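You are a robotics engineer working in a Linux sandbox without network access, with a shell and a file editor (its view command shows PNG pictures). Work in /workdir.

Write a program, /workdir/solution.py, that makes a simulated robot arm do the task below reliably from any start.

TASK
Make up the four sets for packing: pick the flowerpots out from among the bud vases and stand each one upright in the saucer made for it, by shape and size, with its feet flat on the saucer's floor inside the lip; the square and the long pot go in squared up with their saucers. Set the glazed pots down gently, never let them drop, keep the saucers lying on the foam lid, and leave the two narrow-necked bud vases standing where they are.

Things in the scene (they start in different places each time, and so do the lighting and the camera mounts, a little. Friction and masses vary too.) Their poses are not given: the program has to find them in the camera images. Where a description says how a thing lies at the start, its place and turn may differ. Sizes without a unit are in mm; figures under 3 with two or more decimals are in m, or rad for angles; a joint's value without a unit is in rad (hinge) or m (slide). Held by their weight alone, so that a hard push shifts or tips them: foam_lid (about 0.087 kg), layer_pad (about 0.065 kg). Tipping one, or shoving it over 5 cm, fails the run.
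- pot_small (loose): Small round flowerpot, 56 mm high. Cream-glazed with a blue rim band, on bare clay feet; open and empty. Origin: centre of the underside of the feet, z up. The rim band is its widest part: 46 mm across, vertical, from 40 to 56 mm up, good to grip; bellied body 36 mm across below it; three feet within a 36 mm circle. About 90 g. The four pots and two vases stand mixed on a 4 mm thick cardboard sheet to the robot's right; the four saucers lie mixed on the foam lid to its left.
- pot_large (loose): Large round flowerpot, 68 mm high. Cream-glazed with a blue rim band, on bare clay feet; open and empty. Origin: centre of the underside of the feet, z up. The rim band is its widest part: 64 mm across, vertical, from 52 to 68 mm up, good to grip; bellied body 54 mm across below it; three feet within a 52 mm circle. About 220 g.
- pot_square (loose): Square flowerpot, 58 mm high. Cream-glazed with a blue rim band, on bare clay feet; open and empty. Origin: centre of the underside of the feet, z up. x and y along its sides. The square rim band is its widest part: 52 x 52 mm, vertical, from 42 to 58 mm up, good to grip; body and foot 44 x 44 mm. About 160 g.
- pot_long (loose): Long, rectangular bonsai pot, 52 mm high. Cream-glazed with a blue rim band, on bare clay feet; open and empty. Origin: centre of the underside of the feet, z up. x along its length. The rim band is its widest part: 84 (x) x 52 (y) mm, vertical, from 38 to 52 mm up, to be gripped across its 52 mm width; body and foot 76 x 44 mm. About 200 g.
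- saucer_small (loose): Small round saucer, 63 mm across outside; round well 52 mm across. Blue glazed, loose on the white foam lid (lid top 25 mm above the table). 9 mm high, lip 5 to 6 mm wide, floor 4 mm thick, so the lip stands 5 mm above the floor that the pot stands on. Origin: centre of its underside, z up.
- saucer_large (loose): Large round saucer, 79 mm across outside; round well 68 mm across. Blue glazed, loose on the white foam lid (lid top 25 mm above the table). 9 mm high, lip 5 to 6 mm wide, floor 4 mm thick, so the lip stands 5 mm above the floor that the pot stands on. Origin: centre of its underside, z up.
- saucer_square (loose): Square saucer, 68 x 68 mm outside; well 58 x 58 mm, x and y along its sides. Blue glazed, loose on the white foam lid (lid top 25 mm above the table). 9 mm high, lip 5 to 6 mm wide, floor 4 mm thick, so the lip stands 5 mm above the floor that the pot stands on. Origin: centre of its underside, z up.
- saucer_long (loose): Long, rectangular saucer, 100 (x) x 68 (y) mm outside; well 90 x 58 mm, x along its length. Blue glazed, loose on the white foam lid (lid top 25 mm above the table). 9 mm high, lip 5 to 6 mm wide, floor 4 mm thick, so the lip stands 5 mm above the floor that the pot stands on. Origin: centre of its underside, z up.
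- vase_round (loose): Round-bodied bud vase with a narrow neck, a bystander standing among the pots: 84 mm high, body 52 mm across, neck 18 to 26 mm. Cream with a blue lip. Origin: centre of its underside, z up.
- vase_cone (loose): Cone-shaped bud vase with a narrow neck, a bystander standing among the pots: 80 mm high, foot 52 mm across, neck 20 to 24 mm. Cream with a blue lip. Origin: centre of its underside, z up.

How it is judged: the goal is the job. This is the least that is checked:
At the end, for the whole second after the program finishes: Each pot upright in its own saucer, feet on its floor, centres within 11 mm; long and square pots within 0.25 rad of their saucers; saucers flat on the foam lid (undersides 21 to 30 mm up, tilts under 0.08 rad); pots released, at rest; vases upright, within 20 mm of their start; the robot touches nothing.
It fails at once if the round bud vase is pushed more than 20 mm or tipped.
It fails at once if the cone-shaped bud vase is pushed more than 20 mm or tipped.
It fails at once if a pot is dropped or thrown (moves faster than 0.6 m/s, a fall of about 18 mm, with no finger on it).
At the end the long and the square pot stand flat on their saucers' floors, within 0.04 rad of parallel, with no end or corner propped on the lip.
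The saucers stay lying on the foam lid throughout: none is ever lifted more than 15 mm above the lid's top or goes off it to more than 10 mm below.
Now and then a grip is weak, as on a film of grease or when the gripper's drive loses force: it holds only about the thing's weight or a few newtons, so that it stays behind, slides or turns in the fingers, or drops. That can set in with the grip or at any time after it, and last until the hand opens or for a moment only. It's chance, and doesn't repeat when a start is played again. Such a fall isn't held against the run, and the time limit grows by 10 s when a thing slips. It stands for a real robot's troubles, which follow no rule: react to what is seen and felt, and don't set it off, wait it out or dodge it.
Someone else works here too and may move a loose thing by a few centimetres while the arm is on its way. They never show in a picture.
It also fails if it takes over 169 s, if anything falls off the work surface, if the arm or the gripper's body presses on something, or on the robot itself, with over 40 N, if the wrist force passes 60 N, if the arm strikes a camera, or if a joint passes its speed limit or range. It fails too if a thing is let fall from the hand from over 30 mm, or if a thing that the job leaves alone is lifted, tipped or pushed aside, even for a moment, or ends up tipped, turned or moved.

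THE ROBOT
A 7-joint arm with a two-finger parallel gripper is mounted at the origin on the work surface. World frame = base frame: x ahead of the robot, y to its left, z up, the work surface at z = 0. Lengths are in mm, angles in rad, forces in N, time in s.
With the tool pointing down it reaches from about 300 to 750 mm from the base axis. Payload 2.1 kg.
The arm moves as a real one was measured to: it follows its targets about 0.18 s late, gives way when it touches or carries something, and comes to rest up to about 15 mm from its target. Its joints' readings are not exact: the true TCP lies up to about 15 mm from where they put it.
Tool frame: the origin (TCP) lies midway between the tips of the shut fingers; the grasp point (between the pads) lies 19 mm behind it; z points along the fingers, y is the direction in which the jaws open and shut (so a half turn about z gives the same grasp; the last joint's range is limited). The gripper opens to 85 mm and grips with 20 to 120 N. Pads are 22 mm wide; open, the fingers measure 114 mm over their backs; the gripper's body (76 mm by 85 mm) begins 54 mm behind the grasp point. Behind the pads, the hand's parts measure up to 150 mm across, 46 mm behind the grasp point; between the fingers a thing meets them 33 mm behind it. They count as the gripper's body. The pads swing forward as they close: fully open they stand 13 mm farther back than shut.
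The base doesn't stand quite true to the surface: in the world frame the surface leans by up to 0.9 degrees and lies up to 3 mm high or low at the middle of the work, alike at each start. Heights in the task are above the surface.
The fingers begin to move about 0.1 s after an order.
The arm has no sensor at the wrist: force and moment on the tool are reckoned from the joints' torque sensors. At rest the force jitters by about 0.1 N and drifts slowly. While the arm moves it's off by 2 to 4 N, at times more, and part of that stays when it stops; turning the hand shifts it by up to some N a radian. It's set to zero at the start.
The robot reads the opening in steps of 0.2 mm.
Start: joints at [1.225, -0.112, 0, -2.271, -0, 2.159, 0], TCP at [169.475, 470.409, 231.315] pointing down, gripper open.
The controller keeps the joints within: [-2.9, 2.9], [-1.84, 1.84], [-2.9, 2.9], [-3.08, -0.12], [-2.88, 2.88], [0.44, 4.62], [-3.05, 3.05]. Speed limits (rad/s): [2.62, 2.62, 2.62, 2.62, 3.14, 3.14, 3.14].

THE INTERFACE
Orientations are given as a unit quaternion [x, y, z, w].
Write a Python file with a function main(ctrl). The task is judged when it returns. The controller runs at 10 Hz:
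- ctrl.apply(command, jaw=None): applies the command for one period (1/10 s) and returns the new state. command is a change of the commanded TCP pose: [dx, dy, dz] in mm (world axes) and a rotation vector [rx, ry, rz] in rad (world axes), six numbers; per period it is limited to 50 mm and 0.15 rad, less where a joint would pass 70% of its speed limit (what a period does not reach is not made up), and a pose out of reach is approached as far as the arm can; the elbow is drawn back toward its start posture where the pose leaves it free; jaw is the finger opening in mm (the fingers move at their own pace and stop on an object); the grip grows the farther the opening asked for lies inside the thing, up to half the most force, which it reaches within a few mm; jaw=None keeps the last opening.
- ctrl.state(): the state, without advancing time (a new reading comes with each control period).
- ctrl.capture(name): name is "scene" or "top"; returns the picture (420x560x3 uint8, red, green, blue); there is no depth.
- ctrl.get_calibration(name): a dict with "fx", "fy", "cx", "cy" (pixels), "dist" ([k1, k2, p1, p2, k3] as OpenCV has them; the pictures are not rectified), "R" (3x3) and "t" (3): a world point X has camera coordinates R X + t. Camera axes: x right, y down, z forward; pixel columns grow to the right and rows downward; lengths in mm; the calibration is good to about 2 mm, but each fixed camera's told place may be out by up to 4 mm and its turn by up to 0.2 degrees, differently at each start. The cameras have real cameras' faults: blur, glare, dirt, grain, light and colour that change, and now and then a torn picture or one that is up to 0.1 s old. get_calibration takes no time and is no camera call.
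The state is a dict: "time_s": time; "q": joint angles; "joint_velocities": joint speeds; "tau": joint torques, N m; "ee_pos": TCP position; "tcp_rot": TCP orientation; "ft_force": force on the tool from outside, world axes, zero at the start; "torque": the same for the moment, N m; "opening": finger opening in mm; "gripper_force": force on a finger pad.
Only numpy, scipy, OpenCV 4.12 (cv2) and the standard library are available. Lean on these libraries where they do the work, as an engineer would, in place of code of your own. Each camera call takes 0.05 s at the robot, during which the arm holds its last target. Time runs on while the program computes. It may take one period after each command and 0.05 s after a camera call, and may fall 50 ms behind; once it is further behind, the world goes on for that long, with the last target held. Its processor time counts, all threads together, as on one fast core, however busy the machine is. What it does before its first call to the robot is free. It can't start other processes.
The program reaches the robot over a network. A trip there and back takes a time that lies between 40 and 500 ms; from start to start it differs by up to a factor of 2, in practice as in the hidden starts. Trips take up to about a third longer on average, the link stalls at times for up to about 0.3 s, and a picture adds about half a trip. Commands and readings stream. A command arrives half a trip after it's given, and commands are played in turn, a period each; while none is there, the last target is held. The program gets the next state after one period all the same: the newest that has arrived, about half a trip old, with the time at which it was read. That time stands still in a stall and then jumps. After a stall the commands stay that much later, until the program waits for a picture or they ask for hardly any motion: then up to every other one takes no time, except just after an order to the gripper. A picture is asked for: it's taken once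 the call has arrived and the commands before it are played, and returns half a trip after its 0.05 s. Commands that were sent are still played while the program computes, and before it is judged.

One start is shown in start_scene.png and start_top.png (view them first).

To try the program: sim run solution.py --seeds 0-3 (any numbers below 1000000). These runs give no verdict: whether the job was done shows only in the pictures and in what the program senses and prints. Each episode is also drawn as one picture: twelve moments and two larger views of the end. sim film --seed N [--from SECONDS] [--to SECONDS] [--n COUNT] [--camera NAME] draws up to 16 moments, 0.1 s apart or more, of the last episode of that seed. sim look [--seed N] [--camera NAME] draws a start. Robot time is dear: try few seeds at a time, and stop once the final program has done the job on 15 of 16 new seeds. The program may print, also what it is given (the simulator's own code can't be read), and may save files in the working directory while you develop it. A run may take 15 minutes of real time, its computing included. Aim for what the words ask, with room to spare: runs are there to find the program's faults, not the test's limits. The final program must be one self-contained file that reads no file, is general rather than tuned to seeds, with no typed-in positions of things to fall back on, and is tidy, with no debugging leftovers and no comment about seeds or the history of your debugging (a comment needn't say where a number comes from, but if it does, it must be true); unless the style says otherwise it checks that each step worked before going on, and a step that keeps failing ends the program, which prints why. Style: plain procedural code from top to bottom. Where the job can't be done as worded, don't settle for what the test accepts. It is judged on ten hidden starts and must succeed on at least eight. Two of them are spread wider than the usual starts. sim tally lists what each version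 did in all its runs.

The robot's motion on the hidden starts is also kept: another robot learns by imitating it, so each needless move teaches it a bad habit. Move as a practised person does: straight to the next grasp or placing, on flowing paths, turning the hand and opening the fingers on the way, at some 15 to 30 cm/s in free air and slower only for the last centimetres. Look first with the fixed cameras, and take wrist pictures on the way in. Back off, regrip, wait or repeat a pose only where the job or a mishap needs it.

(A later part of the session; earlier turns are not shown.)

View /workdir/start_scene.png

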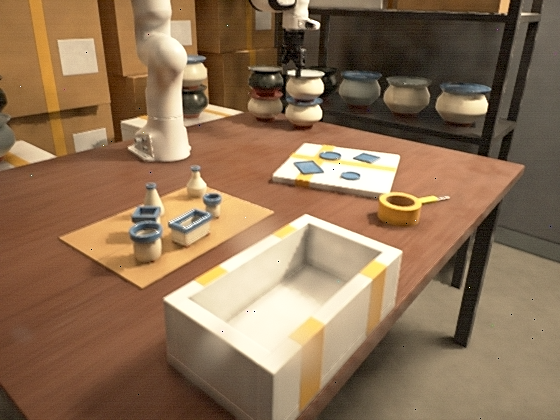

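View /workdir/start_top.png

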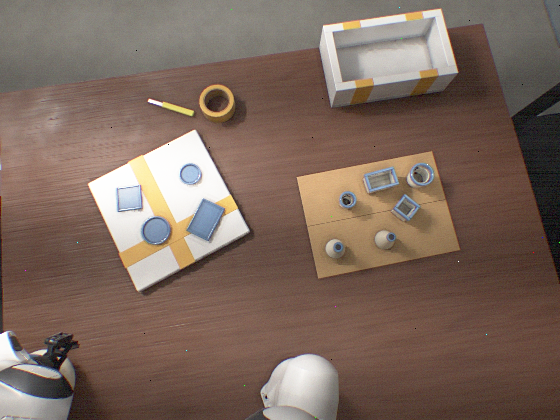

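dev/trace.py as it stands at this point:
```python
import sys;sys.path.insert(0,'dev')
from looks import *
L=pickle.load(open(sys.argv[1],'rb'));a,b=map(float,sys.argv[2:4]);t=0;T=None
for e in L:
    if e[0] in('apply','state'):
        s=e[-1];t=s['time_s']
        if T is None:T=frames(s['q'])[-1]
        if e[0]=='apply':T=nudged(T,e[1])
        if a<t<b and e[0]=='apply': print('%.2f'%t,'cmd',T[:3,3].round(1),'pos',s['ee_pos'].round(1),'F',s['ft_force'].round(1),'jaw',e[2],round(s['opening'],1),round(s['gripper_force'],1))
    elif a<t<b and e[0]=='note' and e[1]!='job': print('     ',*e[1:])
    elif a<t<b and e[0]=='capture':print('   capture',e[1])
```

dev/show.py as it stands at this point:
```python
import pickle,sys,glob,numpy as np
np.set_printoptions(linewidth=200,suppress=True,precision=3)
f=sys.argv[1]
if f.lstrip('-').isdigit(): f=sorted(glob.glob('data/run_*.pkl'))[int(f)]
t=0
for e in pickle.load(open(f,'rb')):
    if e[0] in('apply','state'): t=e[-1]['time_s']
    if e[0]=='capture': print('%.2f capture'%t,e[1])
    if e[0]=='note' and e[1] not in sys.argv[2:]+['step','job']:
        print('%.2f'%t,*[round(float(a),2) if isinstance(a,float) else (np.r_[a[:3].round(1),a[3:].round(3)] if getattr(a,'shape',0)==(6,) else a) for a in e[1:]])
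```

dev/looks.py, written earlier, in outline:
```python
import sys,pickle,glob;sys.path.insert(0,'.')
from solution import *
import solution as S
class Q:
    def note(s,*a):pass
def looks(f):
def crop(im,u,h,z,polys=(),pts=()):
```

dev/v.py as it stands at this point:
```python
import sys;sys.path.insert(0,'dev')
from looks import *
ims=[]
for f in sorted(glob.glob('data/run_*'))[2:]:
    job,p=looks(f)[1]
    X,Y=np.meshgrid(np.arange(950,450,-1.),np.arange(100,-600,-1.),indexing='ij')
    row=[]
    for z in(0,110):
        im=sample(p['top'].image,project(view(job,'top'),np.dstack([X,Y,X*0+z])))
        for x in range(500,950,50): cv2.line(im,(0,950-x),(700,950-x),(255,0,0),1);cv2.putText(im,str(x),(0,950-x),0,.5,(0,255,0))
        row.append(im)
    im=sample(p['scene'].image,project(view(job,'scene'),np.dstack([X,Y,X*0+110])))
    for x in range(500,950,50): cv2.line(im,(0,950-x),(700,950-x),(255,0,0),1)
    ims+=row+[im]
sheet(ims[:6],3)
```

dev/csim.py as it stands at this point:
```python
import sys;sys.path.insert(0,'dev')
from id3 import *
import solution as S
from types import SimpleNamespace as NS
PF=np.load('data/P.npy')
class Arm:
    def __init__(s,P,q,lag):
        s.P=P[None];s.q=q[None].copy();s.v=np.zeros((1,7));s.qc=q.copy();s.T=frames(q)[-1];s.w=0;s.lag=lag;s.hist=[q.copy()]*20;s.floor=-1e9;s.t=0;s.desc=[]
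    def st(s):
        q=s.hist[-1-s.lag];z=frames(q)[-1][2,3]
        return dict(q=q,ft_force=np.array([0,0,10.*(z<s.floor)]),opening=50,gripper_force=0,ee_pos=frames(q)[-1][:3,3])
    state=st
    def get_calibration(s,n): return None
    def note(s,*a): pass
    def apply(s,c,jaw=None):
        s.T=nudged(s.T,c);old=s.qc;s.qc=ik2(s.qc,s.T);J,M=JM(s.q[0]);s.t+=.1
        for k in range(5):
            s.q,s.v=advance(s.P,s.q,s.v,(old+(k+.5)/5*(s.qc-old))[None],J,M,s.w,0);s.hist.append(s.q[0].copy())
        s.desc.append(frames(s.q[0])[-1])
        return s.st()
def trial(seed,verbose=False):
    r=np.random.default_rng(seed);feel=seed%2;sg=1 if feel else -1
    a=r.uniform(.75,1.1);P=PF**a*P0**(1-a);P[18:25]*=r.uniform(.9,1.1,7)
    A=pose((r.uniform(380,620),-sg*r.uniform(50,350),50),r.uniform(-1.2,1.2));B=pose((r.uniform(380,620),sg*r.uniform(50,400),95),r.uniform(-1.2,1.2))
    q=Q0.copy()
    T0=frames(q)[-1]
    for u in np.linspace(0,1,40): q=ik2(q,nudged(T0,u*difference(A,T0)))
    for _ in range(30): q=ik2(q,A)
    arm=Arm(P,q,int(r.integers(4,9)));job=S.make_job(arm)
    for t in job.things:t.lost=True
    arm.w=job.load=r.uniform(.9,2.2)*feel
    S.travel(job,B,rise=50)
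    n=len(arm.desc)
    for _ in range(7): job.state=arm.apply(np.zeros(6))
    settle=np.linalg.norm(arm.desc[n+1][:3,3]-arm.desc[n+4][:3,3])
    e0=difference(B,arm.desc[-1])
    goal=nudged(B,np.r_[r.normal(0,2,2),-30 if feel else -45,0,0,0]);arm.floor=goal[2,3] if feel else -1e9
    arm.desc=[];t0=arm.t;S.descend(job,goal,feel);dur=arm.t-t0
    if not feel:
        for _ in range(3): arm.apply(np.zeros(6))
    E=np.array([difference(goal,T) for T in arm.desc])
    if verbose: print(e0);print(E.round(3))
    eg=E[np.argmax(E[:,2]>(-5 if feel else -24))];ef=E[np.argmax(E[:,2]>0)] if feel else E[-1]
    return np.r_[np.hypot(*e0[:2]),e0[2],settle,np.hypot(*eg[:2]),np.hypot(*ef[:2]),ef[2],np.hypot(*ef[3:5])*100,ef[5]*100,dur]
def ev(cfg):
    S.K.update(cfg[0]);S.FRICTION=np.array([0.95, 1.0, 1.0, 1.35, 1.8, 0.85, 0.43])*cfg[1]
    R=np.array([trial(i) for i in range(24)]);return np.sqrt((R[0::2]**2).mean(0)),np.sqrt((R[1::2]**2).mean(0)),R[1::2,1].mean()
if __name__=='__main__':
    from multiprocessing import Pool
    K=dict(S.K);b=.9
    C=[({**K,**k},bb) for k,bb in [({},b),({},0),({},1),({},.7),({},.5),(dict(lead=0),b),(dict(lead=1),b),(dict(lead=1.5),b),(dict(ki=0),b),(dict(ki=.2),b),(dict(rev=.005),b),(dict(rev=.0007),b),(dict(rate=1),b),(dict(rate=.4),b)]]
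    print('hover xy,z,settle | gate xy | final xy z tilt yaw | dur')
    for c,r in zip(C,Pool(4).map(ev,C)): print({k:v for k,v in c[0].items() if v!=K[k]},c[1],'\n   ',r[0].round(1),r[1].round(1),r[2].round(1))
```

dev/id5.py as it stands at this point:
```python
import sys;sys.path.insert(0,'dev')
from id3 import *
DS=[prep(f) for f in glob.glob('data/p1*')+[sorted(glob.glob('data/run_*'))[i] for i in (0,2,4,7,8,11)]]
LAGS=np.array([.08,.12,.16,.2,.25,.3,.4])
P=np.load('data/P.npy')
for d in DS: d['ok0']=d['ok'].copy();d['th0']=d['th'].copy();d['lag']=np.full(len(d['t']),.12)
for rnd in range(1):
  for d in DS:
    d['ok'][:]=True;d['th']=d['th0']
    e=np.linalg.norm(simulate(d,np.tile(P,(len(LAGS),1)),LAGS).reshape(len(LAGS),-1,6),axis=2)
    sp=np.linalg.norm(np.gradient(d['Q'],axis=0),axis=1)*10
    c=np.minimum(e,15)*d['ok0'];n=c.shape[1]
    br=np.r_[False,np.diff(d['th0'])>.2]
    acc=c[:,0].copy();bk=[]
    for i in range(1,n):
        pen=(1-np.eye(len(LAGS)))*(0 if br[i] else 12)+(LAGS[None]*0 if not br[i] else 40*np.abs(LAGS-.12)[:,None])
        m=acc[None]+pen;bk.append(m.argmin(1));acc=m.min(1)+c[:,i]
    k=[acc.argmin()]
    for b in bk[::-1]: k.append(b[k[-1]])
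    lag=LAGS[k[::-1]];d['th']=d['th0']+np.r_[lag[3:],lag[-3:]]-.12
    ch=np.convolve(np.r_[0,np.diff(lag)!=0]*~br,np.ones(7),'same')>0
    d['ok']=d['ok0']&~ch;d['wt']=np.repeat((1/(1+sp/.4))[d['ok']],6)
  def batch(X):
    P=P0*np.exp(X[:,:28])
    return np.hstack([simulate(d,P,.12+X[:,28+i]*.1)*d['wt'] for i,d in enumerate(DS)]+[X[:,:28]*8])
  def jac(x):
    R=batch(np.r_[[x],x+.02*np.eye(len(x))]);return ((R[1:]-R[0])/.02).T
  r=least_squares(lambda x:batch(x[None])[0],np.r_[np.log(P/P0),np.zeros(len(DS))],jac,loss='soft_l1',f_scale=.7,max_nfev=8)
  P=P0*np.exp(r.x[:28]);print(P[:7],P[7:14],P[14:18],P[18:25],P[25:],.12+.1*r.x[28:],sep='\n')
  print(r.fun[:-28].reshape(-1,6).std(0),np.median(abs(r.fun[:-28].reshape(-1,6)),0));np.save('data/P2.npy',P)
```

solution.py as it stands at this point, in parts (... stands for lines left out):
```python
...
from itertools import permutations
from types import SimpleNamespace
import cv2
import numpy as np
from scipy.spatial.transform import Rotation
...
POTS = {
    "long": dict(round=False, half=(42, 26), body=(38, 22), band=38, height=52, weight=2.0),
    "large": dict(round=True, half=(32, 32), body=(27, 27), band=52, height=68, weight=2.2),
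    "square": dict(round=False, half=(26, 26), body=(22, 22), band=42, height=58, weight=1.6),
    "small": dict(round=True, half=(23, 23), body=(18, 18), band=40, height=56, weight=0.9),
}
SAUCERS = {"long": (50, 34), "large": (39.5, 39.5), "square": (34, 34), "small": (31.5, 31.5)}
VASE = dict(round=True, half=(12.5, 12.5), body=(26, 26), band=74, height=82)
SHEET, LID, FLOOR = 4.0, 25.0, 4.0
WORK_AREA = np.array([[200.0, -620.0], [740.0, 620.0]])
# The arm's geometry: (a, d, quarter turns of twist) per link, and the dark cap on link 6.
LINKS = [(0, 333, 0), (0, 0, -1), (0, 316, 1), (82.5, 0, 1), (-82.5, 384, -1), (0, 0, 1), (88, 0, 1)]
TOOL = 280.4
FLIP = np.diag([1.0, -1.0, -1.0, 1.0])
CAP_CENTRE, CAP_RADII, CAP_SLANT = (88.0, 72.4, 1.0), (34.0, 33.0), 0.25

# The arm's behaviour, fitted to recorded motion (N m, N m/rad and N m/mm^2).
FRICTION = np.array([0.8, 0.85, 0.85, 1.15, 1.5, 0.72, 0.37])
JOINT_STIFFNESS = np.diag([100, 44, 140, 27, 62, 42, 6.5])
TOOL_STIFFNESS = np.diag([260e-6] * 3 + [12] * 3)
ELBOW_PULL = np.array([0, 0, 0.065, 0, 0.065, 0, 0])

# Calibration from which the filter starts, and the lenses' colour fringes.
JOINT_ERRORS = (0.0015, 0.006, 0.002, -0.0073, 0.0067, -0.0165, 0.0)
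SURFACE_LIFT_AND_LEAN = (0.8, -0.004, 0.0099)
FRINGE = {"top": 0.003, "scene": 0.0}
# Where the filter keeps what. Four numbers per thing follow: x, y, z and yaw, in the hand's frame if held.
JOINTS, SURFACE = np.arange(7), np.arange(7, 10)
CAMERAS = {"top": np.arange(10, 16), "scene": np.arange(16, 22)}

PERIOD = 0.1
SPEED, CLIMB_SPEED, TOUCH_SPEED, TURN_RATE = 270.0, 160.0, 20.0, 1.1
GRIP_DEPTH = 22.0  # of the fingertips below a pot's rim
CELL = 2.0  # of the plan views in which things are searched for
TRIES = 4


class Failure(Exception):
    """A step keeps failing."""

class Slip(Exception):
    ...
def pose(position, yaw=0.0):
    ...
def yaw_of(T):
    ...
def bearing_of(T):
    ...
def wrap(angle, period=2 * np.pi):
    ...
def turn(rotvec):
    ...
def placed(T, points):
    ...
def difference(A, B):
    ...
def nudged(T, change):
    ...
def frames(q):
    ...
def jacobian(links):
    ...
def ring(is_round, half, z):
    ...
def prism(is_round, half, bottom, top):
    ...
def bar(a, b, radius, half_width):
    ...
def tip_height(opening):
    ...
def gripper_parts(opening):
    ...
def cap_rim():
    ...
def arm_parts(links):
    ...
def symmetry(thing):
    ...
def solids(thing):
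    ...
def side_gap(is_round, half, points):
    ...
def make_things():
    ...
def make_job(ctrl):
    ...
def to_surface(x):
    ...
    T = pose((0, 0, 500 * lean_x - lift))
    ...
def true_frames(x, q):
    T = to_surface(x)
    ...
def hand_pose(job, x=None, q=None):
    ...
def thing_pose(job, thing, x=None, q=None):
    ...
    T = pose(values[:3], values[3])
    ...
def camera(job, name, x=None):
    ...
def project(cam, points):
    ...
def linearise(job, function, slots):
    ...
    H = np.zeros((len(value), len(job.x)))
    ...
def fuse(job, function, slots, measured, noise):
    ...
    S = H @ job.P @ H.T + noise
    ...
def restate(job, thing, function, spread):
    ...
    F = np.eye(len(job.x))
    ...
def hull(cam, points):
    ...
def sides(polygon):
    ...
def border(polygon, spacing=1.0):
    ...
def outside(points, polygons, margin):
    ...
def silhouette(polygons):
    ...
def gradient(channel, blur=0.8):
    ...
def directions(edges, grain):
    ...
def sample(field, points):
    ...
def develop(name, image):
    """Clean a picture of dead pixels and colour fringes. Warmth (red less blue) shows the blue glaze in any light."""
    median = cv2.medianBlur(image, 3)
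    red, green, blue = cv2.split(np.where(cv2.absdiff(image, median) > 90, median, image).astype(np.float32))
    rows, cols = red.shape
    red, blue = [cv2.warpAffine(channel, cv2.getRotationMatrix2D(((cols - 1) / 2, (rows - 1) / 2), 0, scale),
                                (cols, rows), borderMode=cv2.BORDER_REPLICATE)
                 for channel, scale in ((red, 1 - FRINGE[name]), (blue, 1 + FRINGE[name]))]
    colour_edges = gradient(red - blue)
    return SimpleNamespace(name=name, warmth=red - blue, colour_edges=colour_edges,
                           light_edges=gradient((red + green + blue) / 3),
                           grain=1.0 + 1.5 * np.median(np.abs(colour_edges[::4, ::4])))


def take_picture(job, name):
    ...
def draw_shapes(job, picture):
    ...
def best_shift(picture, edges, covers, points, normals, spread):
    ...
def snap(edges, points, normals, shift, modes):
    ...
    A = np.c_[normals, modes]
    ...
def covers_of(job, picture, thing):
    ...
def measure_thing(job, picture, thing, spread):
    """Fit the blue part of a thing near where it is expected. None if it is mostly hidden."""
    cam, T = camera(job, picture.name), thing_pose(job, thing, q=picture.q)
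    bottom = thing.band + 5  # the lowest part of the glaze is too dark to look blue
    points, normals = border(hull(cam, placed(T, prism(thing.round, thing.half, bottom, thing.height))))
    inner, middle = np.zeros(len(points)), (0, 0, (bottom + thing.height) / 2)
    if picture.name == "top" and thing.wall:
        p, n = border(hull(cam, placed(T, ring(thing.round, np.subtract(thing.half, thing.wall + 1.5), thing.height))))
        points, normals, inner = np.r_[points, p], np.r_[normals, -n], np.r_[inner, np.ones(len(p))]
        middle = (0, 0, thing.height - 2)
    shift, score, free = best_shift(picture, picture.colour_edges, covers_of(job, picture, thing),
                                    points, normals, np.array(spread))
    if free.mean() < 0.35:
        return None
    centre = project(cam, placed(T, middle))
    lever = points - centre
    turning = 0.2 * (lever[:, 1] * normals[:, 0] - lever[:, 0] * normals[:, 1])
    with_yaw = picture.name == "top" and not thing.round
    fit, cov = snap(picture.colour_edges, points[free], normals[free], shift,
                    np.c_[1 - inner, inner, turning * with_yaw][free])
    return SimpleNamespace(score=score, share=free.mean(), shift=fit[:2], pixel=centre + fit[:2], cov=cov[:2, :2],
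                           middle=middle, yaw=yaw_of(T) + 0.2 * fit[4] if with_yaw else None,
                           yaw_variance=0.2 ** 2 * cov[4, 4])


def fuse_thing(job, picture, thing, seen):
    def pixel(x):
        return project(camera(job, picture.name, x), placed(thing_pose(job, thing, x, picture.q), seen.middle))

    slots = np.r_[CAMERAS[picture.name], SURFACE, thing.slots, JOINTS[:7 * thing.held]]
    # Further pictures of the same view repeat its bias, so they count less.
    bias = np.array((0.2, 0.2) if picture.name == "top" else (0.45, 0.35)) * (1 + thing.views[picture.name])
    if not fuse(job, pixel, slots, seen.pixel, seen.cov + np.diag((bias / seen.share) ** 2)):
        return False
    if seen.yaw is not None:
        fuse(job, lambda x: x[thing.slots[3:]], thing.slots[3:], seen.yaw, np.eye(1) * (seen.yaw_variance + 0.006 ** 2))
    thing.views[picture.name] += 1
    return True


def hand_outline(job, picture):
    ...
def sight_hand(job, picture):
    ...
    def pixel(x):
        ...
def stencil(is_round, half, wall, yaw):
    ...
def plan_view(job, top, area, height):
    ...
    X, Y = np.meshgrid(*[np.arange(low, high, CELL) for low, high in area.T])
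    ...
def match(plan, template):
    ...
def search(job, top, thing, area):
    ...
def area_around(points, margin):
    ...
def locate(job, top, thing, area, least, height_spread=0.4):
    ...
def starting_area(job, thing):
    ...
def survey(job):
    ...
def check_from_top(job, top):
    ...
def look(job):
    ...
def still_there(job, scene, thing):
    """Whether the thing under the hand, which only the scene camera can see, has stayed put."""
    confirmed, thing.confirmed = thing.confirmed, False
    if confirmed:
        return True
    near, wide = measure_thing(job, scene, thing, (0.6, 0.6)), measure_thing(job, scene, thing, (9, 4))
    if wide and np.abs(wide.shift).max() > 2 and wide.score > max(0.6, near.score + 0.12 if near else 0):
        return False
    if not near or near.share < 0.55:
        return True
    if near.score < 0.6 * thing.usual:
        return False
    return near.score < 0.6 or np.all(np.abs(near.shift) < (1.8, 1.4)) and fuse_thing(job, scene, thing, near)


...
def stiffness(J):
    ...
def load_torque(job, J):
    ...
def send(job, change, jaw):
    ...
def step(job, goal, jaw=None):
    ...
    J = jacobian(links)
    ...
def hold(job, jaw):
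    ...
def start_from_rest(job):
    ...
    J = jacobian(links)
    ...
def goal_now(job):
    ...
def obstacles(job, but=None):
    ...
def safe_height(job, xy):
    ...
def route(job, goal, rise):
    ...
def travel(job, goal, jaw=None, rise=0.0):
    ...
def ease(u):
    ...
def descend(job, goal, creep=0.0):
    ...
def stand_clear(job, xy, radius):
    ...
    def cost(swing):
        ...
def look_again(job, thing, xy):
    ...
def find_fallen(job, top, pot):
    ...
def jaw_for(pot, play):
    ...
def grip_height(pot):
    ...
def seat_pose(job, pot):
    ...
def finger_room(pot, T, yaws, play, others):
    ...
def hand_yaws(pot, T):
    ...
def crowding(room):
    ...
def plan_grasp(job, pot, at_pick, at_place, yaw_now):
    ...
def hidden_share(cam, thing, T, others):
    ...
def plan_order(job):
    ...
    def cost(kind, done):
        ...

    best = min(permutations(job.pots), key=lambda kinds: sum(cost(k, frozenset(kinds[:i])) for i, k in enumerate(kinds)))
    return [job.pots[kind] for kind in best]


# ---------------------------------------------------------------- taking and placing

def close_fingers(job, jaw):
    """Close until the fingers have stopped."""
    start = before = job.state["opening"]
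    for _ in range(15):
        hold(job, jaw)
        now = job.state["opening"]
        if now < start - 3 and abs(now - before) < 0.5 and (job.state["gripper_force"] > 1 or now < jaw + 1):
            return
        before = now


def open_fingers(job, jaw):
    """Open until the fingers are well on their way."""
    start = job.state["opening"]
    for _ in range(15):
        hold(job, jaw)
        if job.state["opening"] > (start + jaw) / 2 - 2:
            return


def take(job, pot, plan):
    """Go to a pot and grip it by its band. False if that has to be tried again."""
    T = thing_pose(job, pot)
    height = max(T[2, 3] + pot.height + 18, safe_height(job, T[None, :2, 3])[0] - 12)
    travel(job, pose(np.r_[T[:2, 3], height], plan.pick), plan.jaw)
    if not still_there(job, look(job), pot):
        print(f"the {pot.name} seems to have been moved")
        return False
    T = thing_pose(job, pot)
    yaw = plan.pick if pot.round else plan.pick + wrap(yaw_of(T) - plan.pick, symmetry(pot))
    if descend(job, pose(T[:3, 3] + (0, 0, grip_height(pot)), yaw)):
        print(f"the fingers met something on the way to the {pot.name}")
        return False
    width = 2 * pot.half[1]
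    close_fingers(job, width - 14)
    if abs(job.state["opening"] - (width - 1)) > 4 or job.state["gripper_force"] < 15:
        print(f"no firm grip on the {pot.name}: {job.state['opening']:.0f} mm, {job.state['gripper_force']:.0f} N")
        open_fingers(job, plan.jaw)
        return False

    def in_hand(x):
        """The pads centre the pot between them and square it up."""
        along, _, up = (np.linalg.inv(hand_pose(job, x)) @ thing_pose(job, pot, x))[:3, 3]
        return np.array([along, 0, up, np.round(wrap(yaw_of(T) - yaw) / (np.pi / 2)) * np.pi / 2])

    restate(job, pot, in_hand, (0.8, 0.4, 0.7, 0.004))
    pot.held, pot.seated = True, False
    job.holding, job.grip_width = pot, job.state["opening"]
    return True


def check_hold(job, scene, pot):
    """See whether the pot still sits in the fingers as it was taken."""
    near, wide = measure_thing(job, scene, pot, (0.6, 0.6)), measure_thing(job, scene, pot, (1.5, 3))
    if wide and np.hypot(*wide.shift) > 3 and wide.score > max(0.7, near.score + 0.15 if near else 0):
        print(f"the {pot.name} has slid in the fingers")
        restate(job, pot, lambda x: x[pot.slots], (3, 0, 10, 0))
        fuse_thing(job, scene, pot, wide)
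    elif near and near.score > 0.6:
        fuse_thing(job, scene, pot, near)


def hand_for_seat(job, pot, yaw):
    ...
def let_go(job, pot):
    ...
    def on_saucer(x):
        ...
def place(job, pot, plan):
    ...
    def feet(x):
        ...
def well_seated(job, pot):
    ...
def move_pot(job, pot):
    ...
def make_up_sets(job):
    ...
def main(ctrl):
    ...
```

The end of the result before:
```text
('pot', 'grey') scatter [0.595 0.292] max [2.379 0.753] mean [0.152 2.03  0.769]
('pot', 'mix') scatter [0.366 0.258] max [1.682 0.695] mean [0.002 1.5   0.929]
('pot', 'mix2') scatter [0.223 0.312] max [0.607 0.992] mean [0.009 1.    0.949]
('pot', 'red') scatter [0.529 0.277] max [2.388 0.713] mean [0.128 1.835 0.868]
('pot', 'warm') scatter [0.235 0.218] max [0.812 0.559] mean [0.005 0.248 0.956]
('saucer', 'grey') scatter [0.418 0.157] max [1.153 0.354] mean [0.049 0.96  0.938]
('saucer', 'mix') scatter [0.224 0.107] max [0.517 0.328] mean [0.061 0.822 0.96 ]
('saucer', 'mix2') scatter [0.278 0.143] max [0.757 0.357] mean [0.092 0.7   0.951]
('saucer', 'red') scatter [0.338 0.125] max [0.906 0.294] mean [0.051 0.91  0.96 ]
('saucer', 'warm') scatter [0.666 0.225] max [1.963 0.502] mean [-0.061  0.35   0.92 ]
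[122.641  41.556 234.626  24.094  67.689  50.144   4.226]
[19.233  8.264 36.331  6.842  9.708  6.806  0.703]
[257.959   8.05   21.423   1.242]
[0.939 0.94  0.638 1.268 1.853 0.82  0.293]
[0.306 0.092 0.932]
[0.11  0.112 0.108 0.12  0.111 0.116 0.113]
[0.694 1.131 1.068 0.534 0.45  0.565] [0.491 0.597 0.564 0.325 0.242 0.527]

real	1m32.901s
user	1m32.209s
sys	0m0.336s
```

```bash
cd /workdir; export OMP_NUM_THREADS=1; python3 - <<'E'
s=open('solution.py').read()
def rep(a,b):
    global s
    assert s.count(a)==1,(a,s.count(a));s=s.replace(a,b)
def cut(a,b,new):
    global s
    i=s.index(a);j=s.index(b,i);s=s[:i]+new+s[j:]
rep('''                           light_edges=gradient((red + green + blue) / 3),
''','''                           light_edges=gradient((red + green + blue) / 3), mixed_edges=gradient(red - blue / 2),
''')
rep('''    bottom = thing.band + 5  # the lowest part of the glaze is too dark to look blue
''','''    edges, bottom = picture.colour_edges, thing.band + 5  # the lowest of the glaze is too dark to look blue
    if picture.name == "scene" and thing.role == "saucer":  # seen flat it mirrors the light, but is darker than the lid
        edges, bottom = picture.mixed_edges, 0
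''')
rep('''best_shift(picture, picture.colour_edges, covers_of(job, picture, thing),
                                    points, normals, np.array(spread))''','''best_shift(picture, edges, covers_of(job, picture, thing), points, normals, np.array(spread))''')
rep('''snap(picture.colour_edges, points[free], normals[free], shift,
                    np.c_[1 - inner''','''snap(edges, points[free], normals[free], shift, np.c_[1 - inner''')
rep("(0.45, 0.35)","(0.25, 0.3)")
rep("np.all(np.abs(near.shift) < (1.8, 1.4))","np.abs(near.shift).max() < 1.4")
rep("[0.8, 0.85, 0.85, 1.15, 1.5, 0.72, 0.37]","[0.83, 0.83, 0.65, 1.12, 1.6, 0.72, 0.27]")
rep("[100, 44, 140, 27, 62, 42, 6.5]","[120, 42, 200, 24, 67, 50, 4.3]");rep("[12] * 3","[8] * 3")
cut('def close_fingers','def open_fingers','''def close_fingers(job, jaw):
    """Close until the fingers have stopped and their grip has built up."""
    start, steady = job.state["opening"], 0
    for _ in range(20):
        before = job.state
        hold(job, jaw)
        if job.state["time_s"] > before["time_s"] and job.state["opening"] < start - 3:
            steady = steady + 1 if abs(job.state["opening"] - before["opening"]) < 0.5 else 0
        if steady >= (1 if job.state["gripper_force"] > FIRM_GRIP else 3):
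            return


''')
rep('job.state["gripper_force"] < 15','job.state["gripper_force"] < FIRM_GRIP')
rep("CELL = 2.0","FIRM_GRIP = 15.0\nCELL = 2.0")
rep('''    elif near and near.score > 0.6:
''','''    elif near and near.score > 0.6:
        if near.shift[1] > 1.1 and near.score > 0.75:  # it may hang a little lower
            restate(job, pot, lambda x: x[pot.slots], (0, 0, 4, 0))
''')
open('solution.py','w').write(s)
s=open('dev/csim.py').read()
s=s.replace("data/P.npy","data/P2.npy").replace("arm.w=job.load=r.uniform(.9,2.2)*feel","arm.w=r.uniform(.9,2.2)*feel;job.holding=NS(weight=arm.w,round=True,half=(20,20),slots=np.arange(22,26)) if feel else None;job.x[:]=0").replace("S.descend(job,goal,feel)","S.descend(job,goal,9.*feel)")
s=s[:s.index("def ev")]+'''R=np.array([trial(i) for i in range(40)]);print(np.sqrt((R[0::2]**2).mean(0)).round(1),np.sqrt((R[1::2]**2).mean(0)).round(1),R.max(0).round(1))'''
open('dev/csim.py','w').write(s)
E
python3 dev/csim.py; sim run dev/run.py --seeds 14-21 | grep -v "drawn\|printed"
```

```text
[0.9 1.  0.6 0.9 1.1 3.1 0.3 0.2 1. ] [1.  0.7 0.8 0.7 0.4 0.8 0.1 0.2 1.5] [2.8 1.9 1.9 1.6 1.5 4.1 0.4 0.3 2. ]
seed 14: ran (47.97 s, 1.02 s of it while the program computed)
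  peaks (forces smoothed over 0.04 s; joint_speed as a share of its limit): {'wrist_N': 11.12, 'joint_speed': 0.28}
    [46.6] the long pot stands in its saucer, 1.4 mm off centre, 0.010 rad askew
    [46.6] the large pot stands in its saucer, 0.8 mm off centre
    [46.6] the square pot stands in its saucer, 1.1 mm off centre, 0.004 rad askew
    [46.6] the small pot stands in its saucer, 2.1 mm off centre
    /workdir/data/run_1799226846604.pkl
seed 15: ran (64.28 s, 1.67 s of it while the program computed)
  peaks (forces smoothed over 0.04 s; joint_speed as a share of its limit): {'wrist_N': 9.95, 'joint_speed': 0.42}
    [41.8] the long pot slipped out of the fingers
    [48.9] the long pot slipped out of the fingers
    [62.9] the long pot stands in its saucer, 2.5 mm off centre, 0.001 rad askew
    [62.9] the large pot stands in its saucer, 1.0 mm off centre
    [62.9] the square pot stands in its saucer, 1.3 mm off centre, 0.006 rad askew
    [62.9] the small pot stands in its saucer, 1.5 mm off centre
    /workdir/data/run_1799226962729.pkl
seed 16: ran (52.49 s, 1.07 s of it while the program computed)
  peaks (forces smoothed over 0.04 s; joint_speed as a share of its limit): {'wrist_N': 10.51, 'joint_speed': 0.31}
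    [51.1] the long pot stands in its saucer, 3.0 mm off centre, 0.001 rad askew
    [51.1] the large pot stands in its saucer, 1.8 mm off centre
    [51.1] the square pot stands in its saucer, 1.9 mm off centre, 0.008 rad askew
    [51.1] the small pot stands in its saucer, 0.9 mm off centre
    /workdir/data/run_1799226862010.pkl
seed 17: ran (47.82 s, 1.24 s of it while the program computed)
  peaks (forces smoothed over 0.04 s; joint_speed as a share of its limit): {'wrist_N': 12.16, 'joint_speed': 0.47}
    [46.5] the long pot stands in its saucer, 1.0 mm off centre, 0.001 rad askew
    [46.5] the large pot stands in its saucer, 1.1 mm off centre
    [46.5] the square pot stands in its saucer, 0.8 mm off centre, 0.006 rad askew
    [46.5] the small pot stands in its saucer, 3.2 mm off centre
    /workdir/data/run_1799226848014.pkl
seed 18: ran (53.83 s, 1.14 s of it while the program computed)
  peaks (forces smoothed over 0.04 s; joint_speed as a share of its limit): {'wrist_N': 10.56, 'joint_speed': 0.39}
    [52.5] the long pot stands in its saucer, 0.3 mm off centre, 0.006 rad askew
    [52.5] the large pot stands in its saucer, 0.6 mm off centre
    [52.5] the square pot stands in its saucer, 2.3 mm off centre, 0.011 rad askew
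    [52.5] the small pot stands in its saucer, 0.8 mm off centre
    /workdir/data/run_1799226969305.pkl
seed 19: ran (49.98 s, 1.34 s of it while the program computed)
  peaks (forces smoothed over 0.04 s; joint_speed as a share of its limit): {'wrist_N': 11.96, 'joint_speed': 0.32}
    [48.6] the long pot stands in its saucer, 0.8 mm off centre, 0.002 rad askew
    [48.6] the large pot stands in its saucer, 0.4 mm off centre
    [48.6] the square pot stands in its saucer, 0.3 mm off centre, 0.002 rad askew
    [48.6] the small pot stands in its saucer, 1.6 mm off centre
    /workdir/data/run_1799226966582.pkl
seed 20: ran (51.64 s, 0.91 s of it while the program computed)
  peaks (forces smoothed over 0.04 s; joint_speed as a share of its limit): {'wrist_N': 9.98, 'joint_speed': 0.3}
    [11.8] the square pot has slid in the fingers
    [50.3] the long pot stands in its saucer, 1.8 mm off centre, 0.005 rad askew
    [50.3] the large pot stands in its saucer, 2.2 mm off centre
    [50.3] the square pot stands in its saucer, 2.0 mm off centre, 0.012 rad askew
    [50.3] the small pot stands in its saucer, 0.6 mm off centre
    /workdir/data/run_1799226975143.pkl
seed 21: ran (58.33 s, 1.21 s of it while the program computed)
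  peaks (forces smoothed over 0.04 s; joint_speed as a share of its limit): {'wrist_N': 9.95, 'joint_speed': 0.28}
    [22.4] the large pot has slid in the fingers
    [32.2] the square pot slipped out of the fingers
    [57.0] the long pot stands in its saucer, 1.7 mm off centre, 0.002 rad askew
    [57.0] the large pot stands in its saucer, 2.9 mm off centre
    [57.0] the square pot stands in its saucer, 1.6 mm off centre, 0.013 rad askew
    [57.0] the small pot stands in its saucer, 1.5 mm off centre
    /workdir/data/run_1799227141124.pkl
8 run
```

```bash
cd /workdir; python3 dev/trace.py data/run_1799226962729.pkl 40 42.2; echo ...;python3 dev/trace.py data/run_1799226962729.pkl 47 49.3; python3 dev/show.py data/run_1799226962729.pkl | grep "search long pot"; echo; python3 dev/trace.py data/run_1799227141124.pkl 30 32.5;  python3 dev/show.py data/run_1799227141124.pkl | grep "search square pot\|touch\|scene large pot";echo;  python3 dev/show.py data/run_1799226975143.pkl | grep "touch\|scene square pot"; sim film --seed 15 --from 40.5 --to 52 --n 16; sim tally | tail -5
```

```text
40.06 cmd [532.4 -10.7  33.4] pos [526.4 -10.3  52.1] F [ 0.1 -1.6  2.4] jaw None 77.9 0.0
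40.14 cmd [533.  -11.2  34.1] pos [526.  -10.7  45.5] F [ 0.4 -2.   2.5] jaw None 77.9 0.0
40.25 cmd [533.9 -11.1  34.2] pos [525.4 -10.9  38.7] F [ 0.6 -1.7  1.6] jaw None 77.9 0.0
      down False 0 [ 3.535  1.309 -1.151  0.004 -0.004  0.005]
40.33 cmd [533.9 -11.1  34.2] pos [525.2 -10.9  35.5] F [ 1.1 -2.4  1. ] jaw 38 77.9 0.0
40.45 cmd [533.9 -11.1  34.2] pos [525.3 -10.4  34.2] F [ 0.3 -2.3  1.4] jaw 38 77.9 0.0
40.56 cmd [533.9 -11.1  34.2] pos [526.3  -9.6  34.8] F [ 0.4 -2.6  0.9] jaw 38 73.5 0.0
40.66 cmd [533.9 -11.1  34.2] pos [527.2  -9.   35.3] F [-0.1 -2.5  1.1] jaw 38 59.3 0.0
40.74 cmd [533.9 -11.1  34.2] pos [527.9  -9.   36. ] F [ 0.4 -2.4  0.5] jaw 38 51.1 63.2
40.86 cmd [533.9 -11.1  34.2] pos [528.1  -8.9  35.8] F [-0.4 -2.1  3.6] jaw 38 51.1 63.8
      close
40.94 cmd [534.5 -10.5  41.4] pos [528.1  -8.9  35.7] F [-1.1 -2.3  4.1] jaw None 51.1 63.9
41.06 cmd [532.1 -10.2  47.1] pos [528.   -8.8  35.5] F [ 0.6 -2.6  1.2] jaw None 51.9 9.8
41.14 cmd [529.5  -9.9  54.6] pos [528.1  -8.8  35.6] F [-0.2 -2.2  0.6] jaw None 51.9 9.6
41.26 cmd [528.4  -6.9  64.3] pos [528.8  -8.9  36. ] F [-0.  -2.3 -0. ] jaw None 51.9 9.4
41.34 cmd [530.6  -2.   74.5] pos [529.5  -9.2  37.3] F [ 0.4 -2.6 -0.6] jaw None 51.9 9.0
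41.45 cmd [535.5   6.9  82.9] pos [529.9  -9.1  41.7] F [ 0.2 -2.6 -1. ] jaw None 51.9 7.9
41.56 cmd [540.   19.8  88.3] pos [530.2  -8.   50.2] F [ 0.4 -2.5 -1. ] jaw None 51.7 6.8
41.66 cmd [544.6  35.5  91.3] pos [531.2  -4.8  60.7] F [-0.3 -3.1 -0.6] jaw None 51.3 9.3
41.76 cmd [550.5  52.2  90.1] pos [534.4   1.3  72. ] F [-0.4 -3.   0.5] jaw None 38.4 0.1
      print the long pot slipped out of the fingers
41.86 cmd [546.6  46.2  87.3] pos [538.6  12.6  81.5] F [ 0.2 -3.3  1.4] jaw None 38.0 0.0
41.95 cmd [546.3  46.3  91.6] pos [542.5  27.   87.1] F [-0.3 -3.1  0.4] jaw None 38.0 0.0
42.05 cmd [545.6  48.8  97.9] pos [544.7  43.5  90.7] F [-0.6 -1.2  0.9] jaw None 38.0 0.0
42.16 cmd [540.4  57.  105.9] pos [543.9  52.   91.1] F [-0.6 -0.9  0.3] jaw None 38.0 0.0
...
47.10 cmd [533.7  -5.5  37.9] pos [529.6  -5.7  66.5] F [ 0.5 -1.9  1.6] jaw None 77.9 0.0
47.19 cmd [533.1  -5.4  33.8] pos [529.7  -5.2  59.1] F [-0.2 -1.5  1.2] jaw None 77.9 0.0
47.27 cmd [532.5  -5.5  32.9] pos [529.4  -5.2  52.5] F [-0.3 -1.   1.4] jaw None 77.9 0.0
47.40 cmd [532.6  -5.6  33.4] pos [528.8  -5.8  42.1] F [-0.5 -1.5  1.2] jaw None 77.9 0.0
      down False 0 [ 2.144  1.199 -4.843  0.004 -0.004  0.003]
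47.50 cmd [532.6  -5.6  33.4] pos [528.3  -6.1  36.5] F [-0.8 -1.4  0.8] jaw 38 77.9 0.0
47.59 cmd [532.6  -5.6  33.4] pos [528.1  -6.1  34. ] F [-0.8 -1.5  1.1] jaw 38 77.9 0.0
47.70 cmd [532.6  -5.6  33.4] pos [528.2  -5.8  33.6] F [-0.4 -1.7  1.4] jaw 38 74.6 0.0
47.80 cmd [532.6  -5.6  33.4] pos [528.4  -5.5  33.6] F [-0.5 -1.5  1.2] jaw 38 60.6 0.0
47.90 cmd [532.6  -5.6  33.4] pos [529.1  -5.3  34.4] F [ 0.1 -1.7  0.9] jaw 38 51.1 63.3
48.00 cmd [532.6  -5.6  33.4] pos [528.9  -5.4  34. ] F [-0.5 -1.7  3. ] jaw 38 51.1 63.8
      close
48.08 cmd [533.2  -5.6  40.9] pos [528.9  -5.3  34. ] F [-0.2 -1.5  2.8] jaw None 51.1 63.6
48.18 cmd [531.2  -5.5  46.7] pos [528.8  -5.3  33.8] F [-0.  -1.6  1.3] jaw None 51.9 7.7
48.30 cmd [529.5  -5.1  54.4] pos [528.8  -5.3  33.8] F [ 0.2 -1.7  1.6] jaw None 51.9 6.9
48.40 cmd [528.9  -1.5  64.3] pos [529.   -5.3  34.1] F [-0.1 -1.8  0.7] jaw None 51.9 6.8
48.48 cmd [532.4   3.9  74.6] pos [529.9  -5.2  35.7] F [-0.6 -2.3 -0.2] jaw None 51.9 6.5
48.59 cmd [537.5  13.7  83. ] pos [530.9  -5.   40.6] F [-0.7 -2.5 -0.6] jaw None 51.9 5.8
48.70 cmd [542.3  27.6  88.3] pos [531.3  -4.4  49.2] F [-1.2 -2.9 -1.1] jaw None 51.9 4.5
48.80 cmd [547.3  44.3  90.7] pos [532.4  -1.7  59.7] F [-0.6 -3.7 -0.6] jaw None 51.5 6.7
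48.89 cmd [553.3  62.   89.9] pos [535.1   4.4  70.1] F [-0.4 -3.1  1. ] jaw None 39.5 0.2
      print the long pot slipped out of the fingers
49.00 cmd [549.4  55.7  87. ] pos [539.8  17.5  80.7] F [-0.3 -3.   0.9] jaw None 38.0 0.0
49.10 cmd [549.1  55.8  91.3] pos [544.2  34.3  87. ] F [ 0.4 -3.7  0.7] jaw None 38.0 0.0
49.18 cmd [548.4  58.1  97.7] pos [546.4  49.4  90.5] F [ 1.2 -1.4  1. ] jaw None 38.0 0.0
0.19 search long pot 0.96 [518.  -8.] 2.95
43.65 search long pot 0.83 [520.  -2.] 2.95
50.80 search long pot 0.92 [520.   2.] 2.75

30.02 cmd [ 560.7 -300.6   80.1] pos [ 558.7 -296.8   82. ] F [ 1.8 -0.4  0.3] jaw None 77.9 0.0
30.12 cmd [ 562.  -301.8   73. ] pos [ 558.7 -296.8   82. ] F [ 1.6 -0.6  0.2] jaw None 77.9 0.0
30.23 cmd [ 562.7 -302.3   65.2] pos [ 558.7 -296.6   81.9] F [ 1.6 -0.7  0.2] jaw None 77.9 0.0
30.32 cmd [ 562.1 -302.    57.1] pos [ 558.7 -296.    81.3] F [ 1.8 -0.7  0.5] jaw None 77.9 0.0
30.43 cmd [ 560.7 -301.2   49.3] pos [ 558.2 -295.    78.6] F [ 1.5 -0.5  1.2] jaw None 77.9 0.0
30.51 cmd [ 559.6 -300.6   42.9] pos [ 557.9 -294.6   74.4] F [ 1.7 -0.5  1.6] jaw None 77.9 0.0
30.62 cmd [ 559.  -300.1   38.9] pos [ 557.5 -295.1   65.7] F [ 1.1 -0.5  0.8] jaw None 77.9 0.0
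30.73 cmd [ 559.1 -300.3   38. ] pos [ 557.1 -295.5   56.3] F [ 1.3 -0.4  0.3] jaw None 77.9 0.0
30.81 cmd [ 558.9 -300.1   39.3] pos [ 556.7 -295.7   50.1] F [ 1.8 -0.2  0.1] jaw None 77.9 0.0
      down False 0 [ 1.465 -1.495 -7.969  0.005 -0.006 -0.   ]
30.93 cmd [ 558.9 -300.1   39.3] pos [ 556.3 -295.7   42.5] F [ 1.8 -0.8 -0.2] jaw 38 77.9 0.0
31.02 cmd [ 558.9 -300.1   39.3] pos [ 556.1 -295.7   39.3] F [ 2.2 -1.  -0.2] jaw 38 77.9 0.0
31.13 cmd [ 558.9 -300.1   39.3] pos [ 556.4 -295.8   38.7] F [ 2.1 -1.1  0.6] jaw 38 74.6 0.0
31.23 cmd [ 558.9 -300.1   39.3] pos [ 556.4 -296.1   38.5] F [ 1.9 -0.9  0.3] jaw 38 60.6 0.0
31.33 cmd [ 558.9 -300.1   39.3] pos [ 557.3 -296.9   39.5] F [ 1.9 -0.5 -0.8] jaw 38 51.1 63.9
31.41 cmd [ 558.9 -300.1   39.3] pos [ 557.2 -296.6   39.2] F [ 1.8 -0.6 -2.1] jaw 38 51.1 63.9
      close
31.52 cmd [ 559.4 -299.9   45.9] pos [ 557.2 -296.5   38.9] F [ 1.4 -0.3  1.6] jaw None 51.1 64.3
31.63 cmd [ 557.6 -298.7   51.5] pos [ 557.1 -296.4   38.7] F [ 1.7 -0.8  0.3] jaw None 51.9 6.4
31.68 cmd [ 555.1 -296.9   59.2] pos [ 557.1 -296.5   38.7] F [ 1.5 -0.6  0.2] jaw None 51.9 5.8
31.82 cmd [ 553.8 -293.3   69.9] pos [ 557.4 -296.5   39.3] F [ 0.9 -0.2 -1. ] jaw None 51.9 5.5
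31.93 cmd [ 553.5 -283.9   82.1] pos [ 558.5 -296.5   42.2] F [ 0.4 -0.6 -1.6] jaw None 51.9 5.0
32.03 cmd [ 552.5 -269.4   94.3] pos [ 559.2 -296.1   47.9] F [ 1.1 -1.5 -2.3] jaw None 51.9 4.2
32.12 cmd [ 551.2 -249.6  105. ] pos [ 560.3 -295.1   56.4] F [ 1.7 -1.6 -1.6] jaw None 51.9 5.3
32.23 cmd [ 550.4 -226.9  113.7] pos [ 562.8 -290.8   69.9] F [ 1.7 -2.2 -0.5] jaw None 47.1 0.0
      print the square pot slipped out of the fingers
32.31 cmd [ 548.5 -234.4  107.8] pos [ 564.2 -283.9   80.1] F [ 1.4 -2.6  0.4] jaw None 38.2 0.0
32.42 cmd [ 549.8 -235.7  111.2] pos [ 565.6 -265.9   95.2] F [ 1.4 -1.6  1.3] jaw None 38.0 0.0
0.18 search square pot 0.95 [ 556. -288.] 0.59
1.16 meas scene large pot (0.7, 0.7) [ 0.97  1.   -0.17 -0.29]
12.78 touch True 9.28 [-0.    -0.     0.8    0.     0.002  0.004]
16.83 meas scene large pot (0.6, 0.6) [0.96 1.   0.   0.09]
16.83 meas scene large pot (9, 4) [0.96 1.   0.02 0.11]
22.35 meas scene large pot (0.6, 0.6) None
22.35 meas scene large pot (1.5, 3) [ 0.85  0.39 -5.16  1.71]
24.69 touch True 14.27 [ 0.3   -1.     4.9   -0.    -0.    -0.001]
34.23 search square pot 0.95 [ 550. -284.] 0.59
43.86 touch True 9.43 [-1.1   -0.3   -2.6    0.     0.002  0.001]
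54.23 touch True 8.84 [ 0.1    0.3    0.7   -0.001  0.001  0.   ]

1.07 meas scene square pot (0.7, 0.7) [ 0.95  1.    0.04 -0.04]
5.74 meas scene square pot (0.6, 0.6) [ 0.95  0.93 -0.09 -0.02]
5.74 meas scene square pot (9, 4) [ 0.96  0.93  0.25 -0.24]
11.82 meas scene square pot (0.6, 0.6) None
11.82 meas scene square pot (1.5, 3) [ 0.79  0.4  -0.39  3.91]
13.92 touch True 26.94 [ 0.    -0.3   -0.6   -0.001  0.002 -0.   ]
25.57 touch True 9.23 [-1.2    0.7   -0.5    0.001  0.001  0.003]
37.37 touch True 9.02 [0.9   0.5   2.3   0.001 0.    0.003]
47.88 touch True 8.84 [-0.7   -0.6    0.5   -0.001  0.002  0.   ]
picture: /workdir/pics/part_0_15.png
version 4, dev/run.py: 1 runs, on seeds 7; peak wrist force 12 N, highest fall 0 mm, largest shift of a thing to be left alone 0 mm
version 5, dev/run.py: 1 runs, on seeds 7; peak wrist force 22 N, highest fall 0 mm, largest shift of a thing to be left alone 0 mm
version 6, dev/run.py: 6 runs, on seeds 1-6; peak wrist force 14 N, highest fall 0 mm, largest shift of a thing to be left alone 0 mm
version 7, dev/run.py: 14 runs, on seeds 8-21; peak wrist force 13 N, highest fall 1 mm, largest shift of a thing to be left alone 0 mm
The program as it stands hasn't run.
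```

View /workdir/pics/part_0_15.png

```bash
cd /workdir; cat > dev/v.py <<'E'
import sys;sys.path.insert(0,'dev')
from looks import *
ims=[]
for f in sorted(glob.glob('data/run_*'))[7:]:
    L=pickle.load(open(f,'rb'));row=[]
    g=[(e[3]['time_s'],e[3]['gripper_force'],e[3]['opening']) for e in L if e[0]=='apply']
    g=np.array(g);low=[t for i,(t,fo,o) in enumerate(g[1:-3],1) if g[max(0,i-8):i,1].max()>50 and 1.5<fo<45 and g[i+1,2]<o+1.5]
    print(f,np.round(low,1))
for f in ('data/run_1799227141124.pkl','data/run_1799226975143.pkl','data/run_1799226419174.pkl'):
    for job,p in looks(f):
        if job.holding and len(p)==2:
            sc=p['scene'];sc.drift=0;draw_shapes(job,sc);cam=camera(job,'scene')
            ims.append(crop(sc.image,project(cam,thing_pose(job,job.holding,q=sc.q)[:3,3]+(0,0,25)),27,8,sc.shapes[job.holding.name]+sc.shapes[job.saucers[job.holding.kind].name]))
sheet(ims[:12],4)
E
python3 dev/v.py
```

View /workdir/pics/b.png

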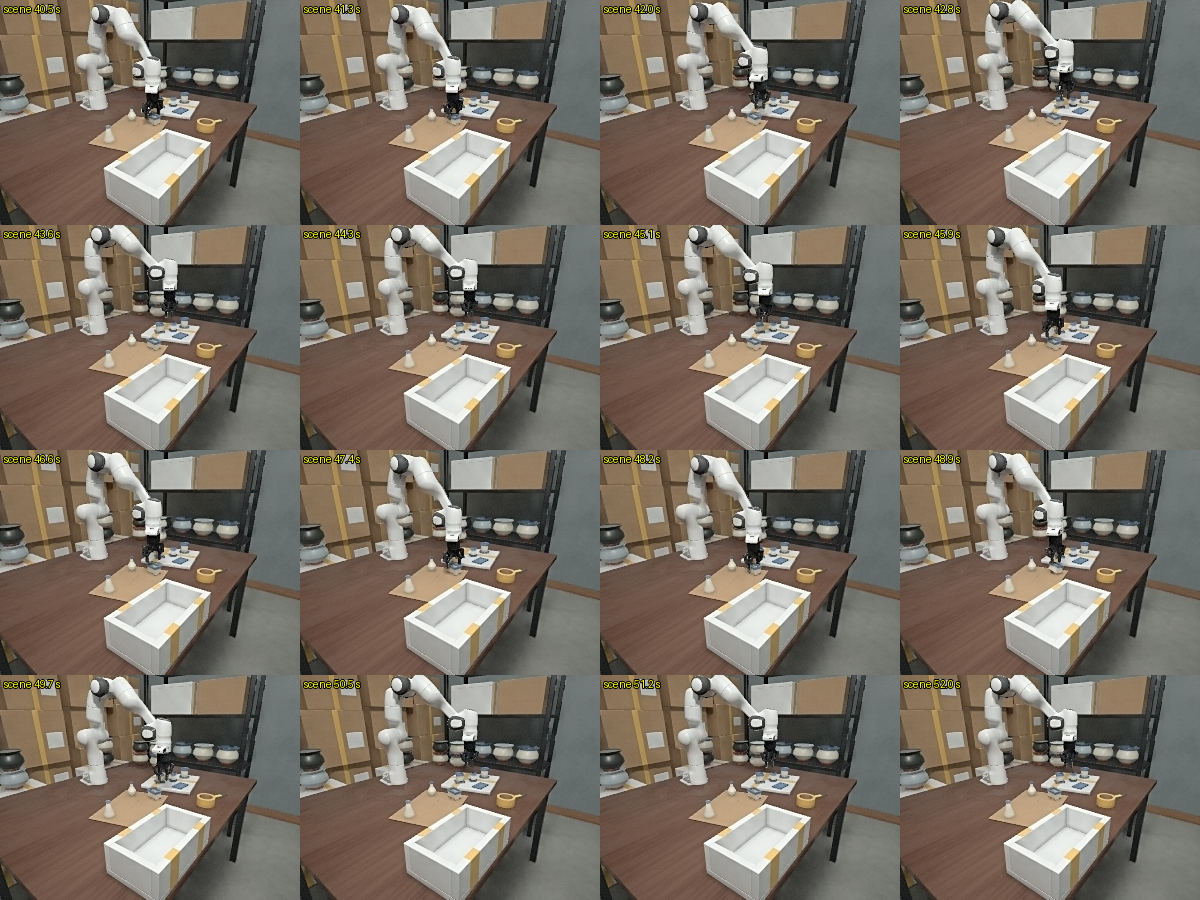

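```text
data/run_1799226384657.pkl []
data/run_1799226385483.pkl []
data/run_1799226416749.pkl [44.5 44.6 44.7]
data/run_1799226419174.pkl [20.  48.6 48.7 48.8 48.9 49.  49.1 49.2 49.3]
data/run_1799226502743.pkl []
data/run_1799226521990.pkl []
data/run_1799226846604.pkl []
data/run_1799226848014.pkl []
data/run_1799226862010.pkl []
data/run_1799226962729.pkl [41.1 41.1 41.3 41.3 41.4 41.6 41.7 48.2 48.3 48.4 48.5 48.6 48.7 48.8]
data/run_1799226966582.pkl []
data/run_1799226969305.pkl []
data/run_1799226975143.pkl []
data/run_1799227141124.pkl [31.6 31.7 31.8 31.9 32.  32.1]
```

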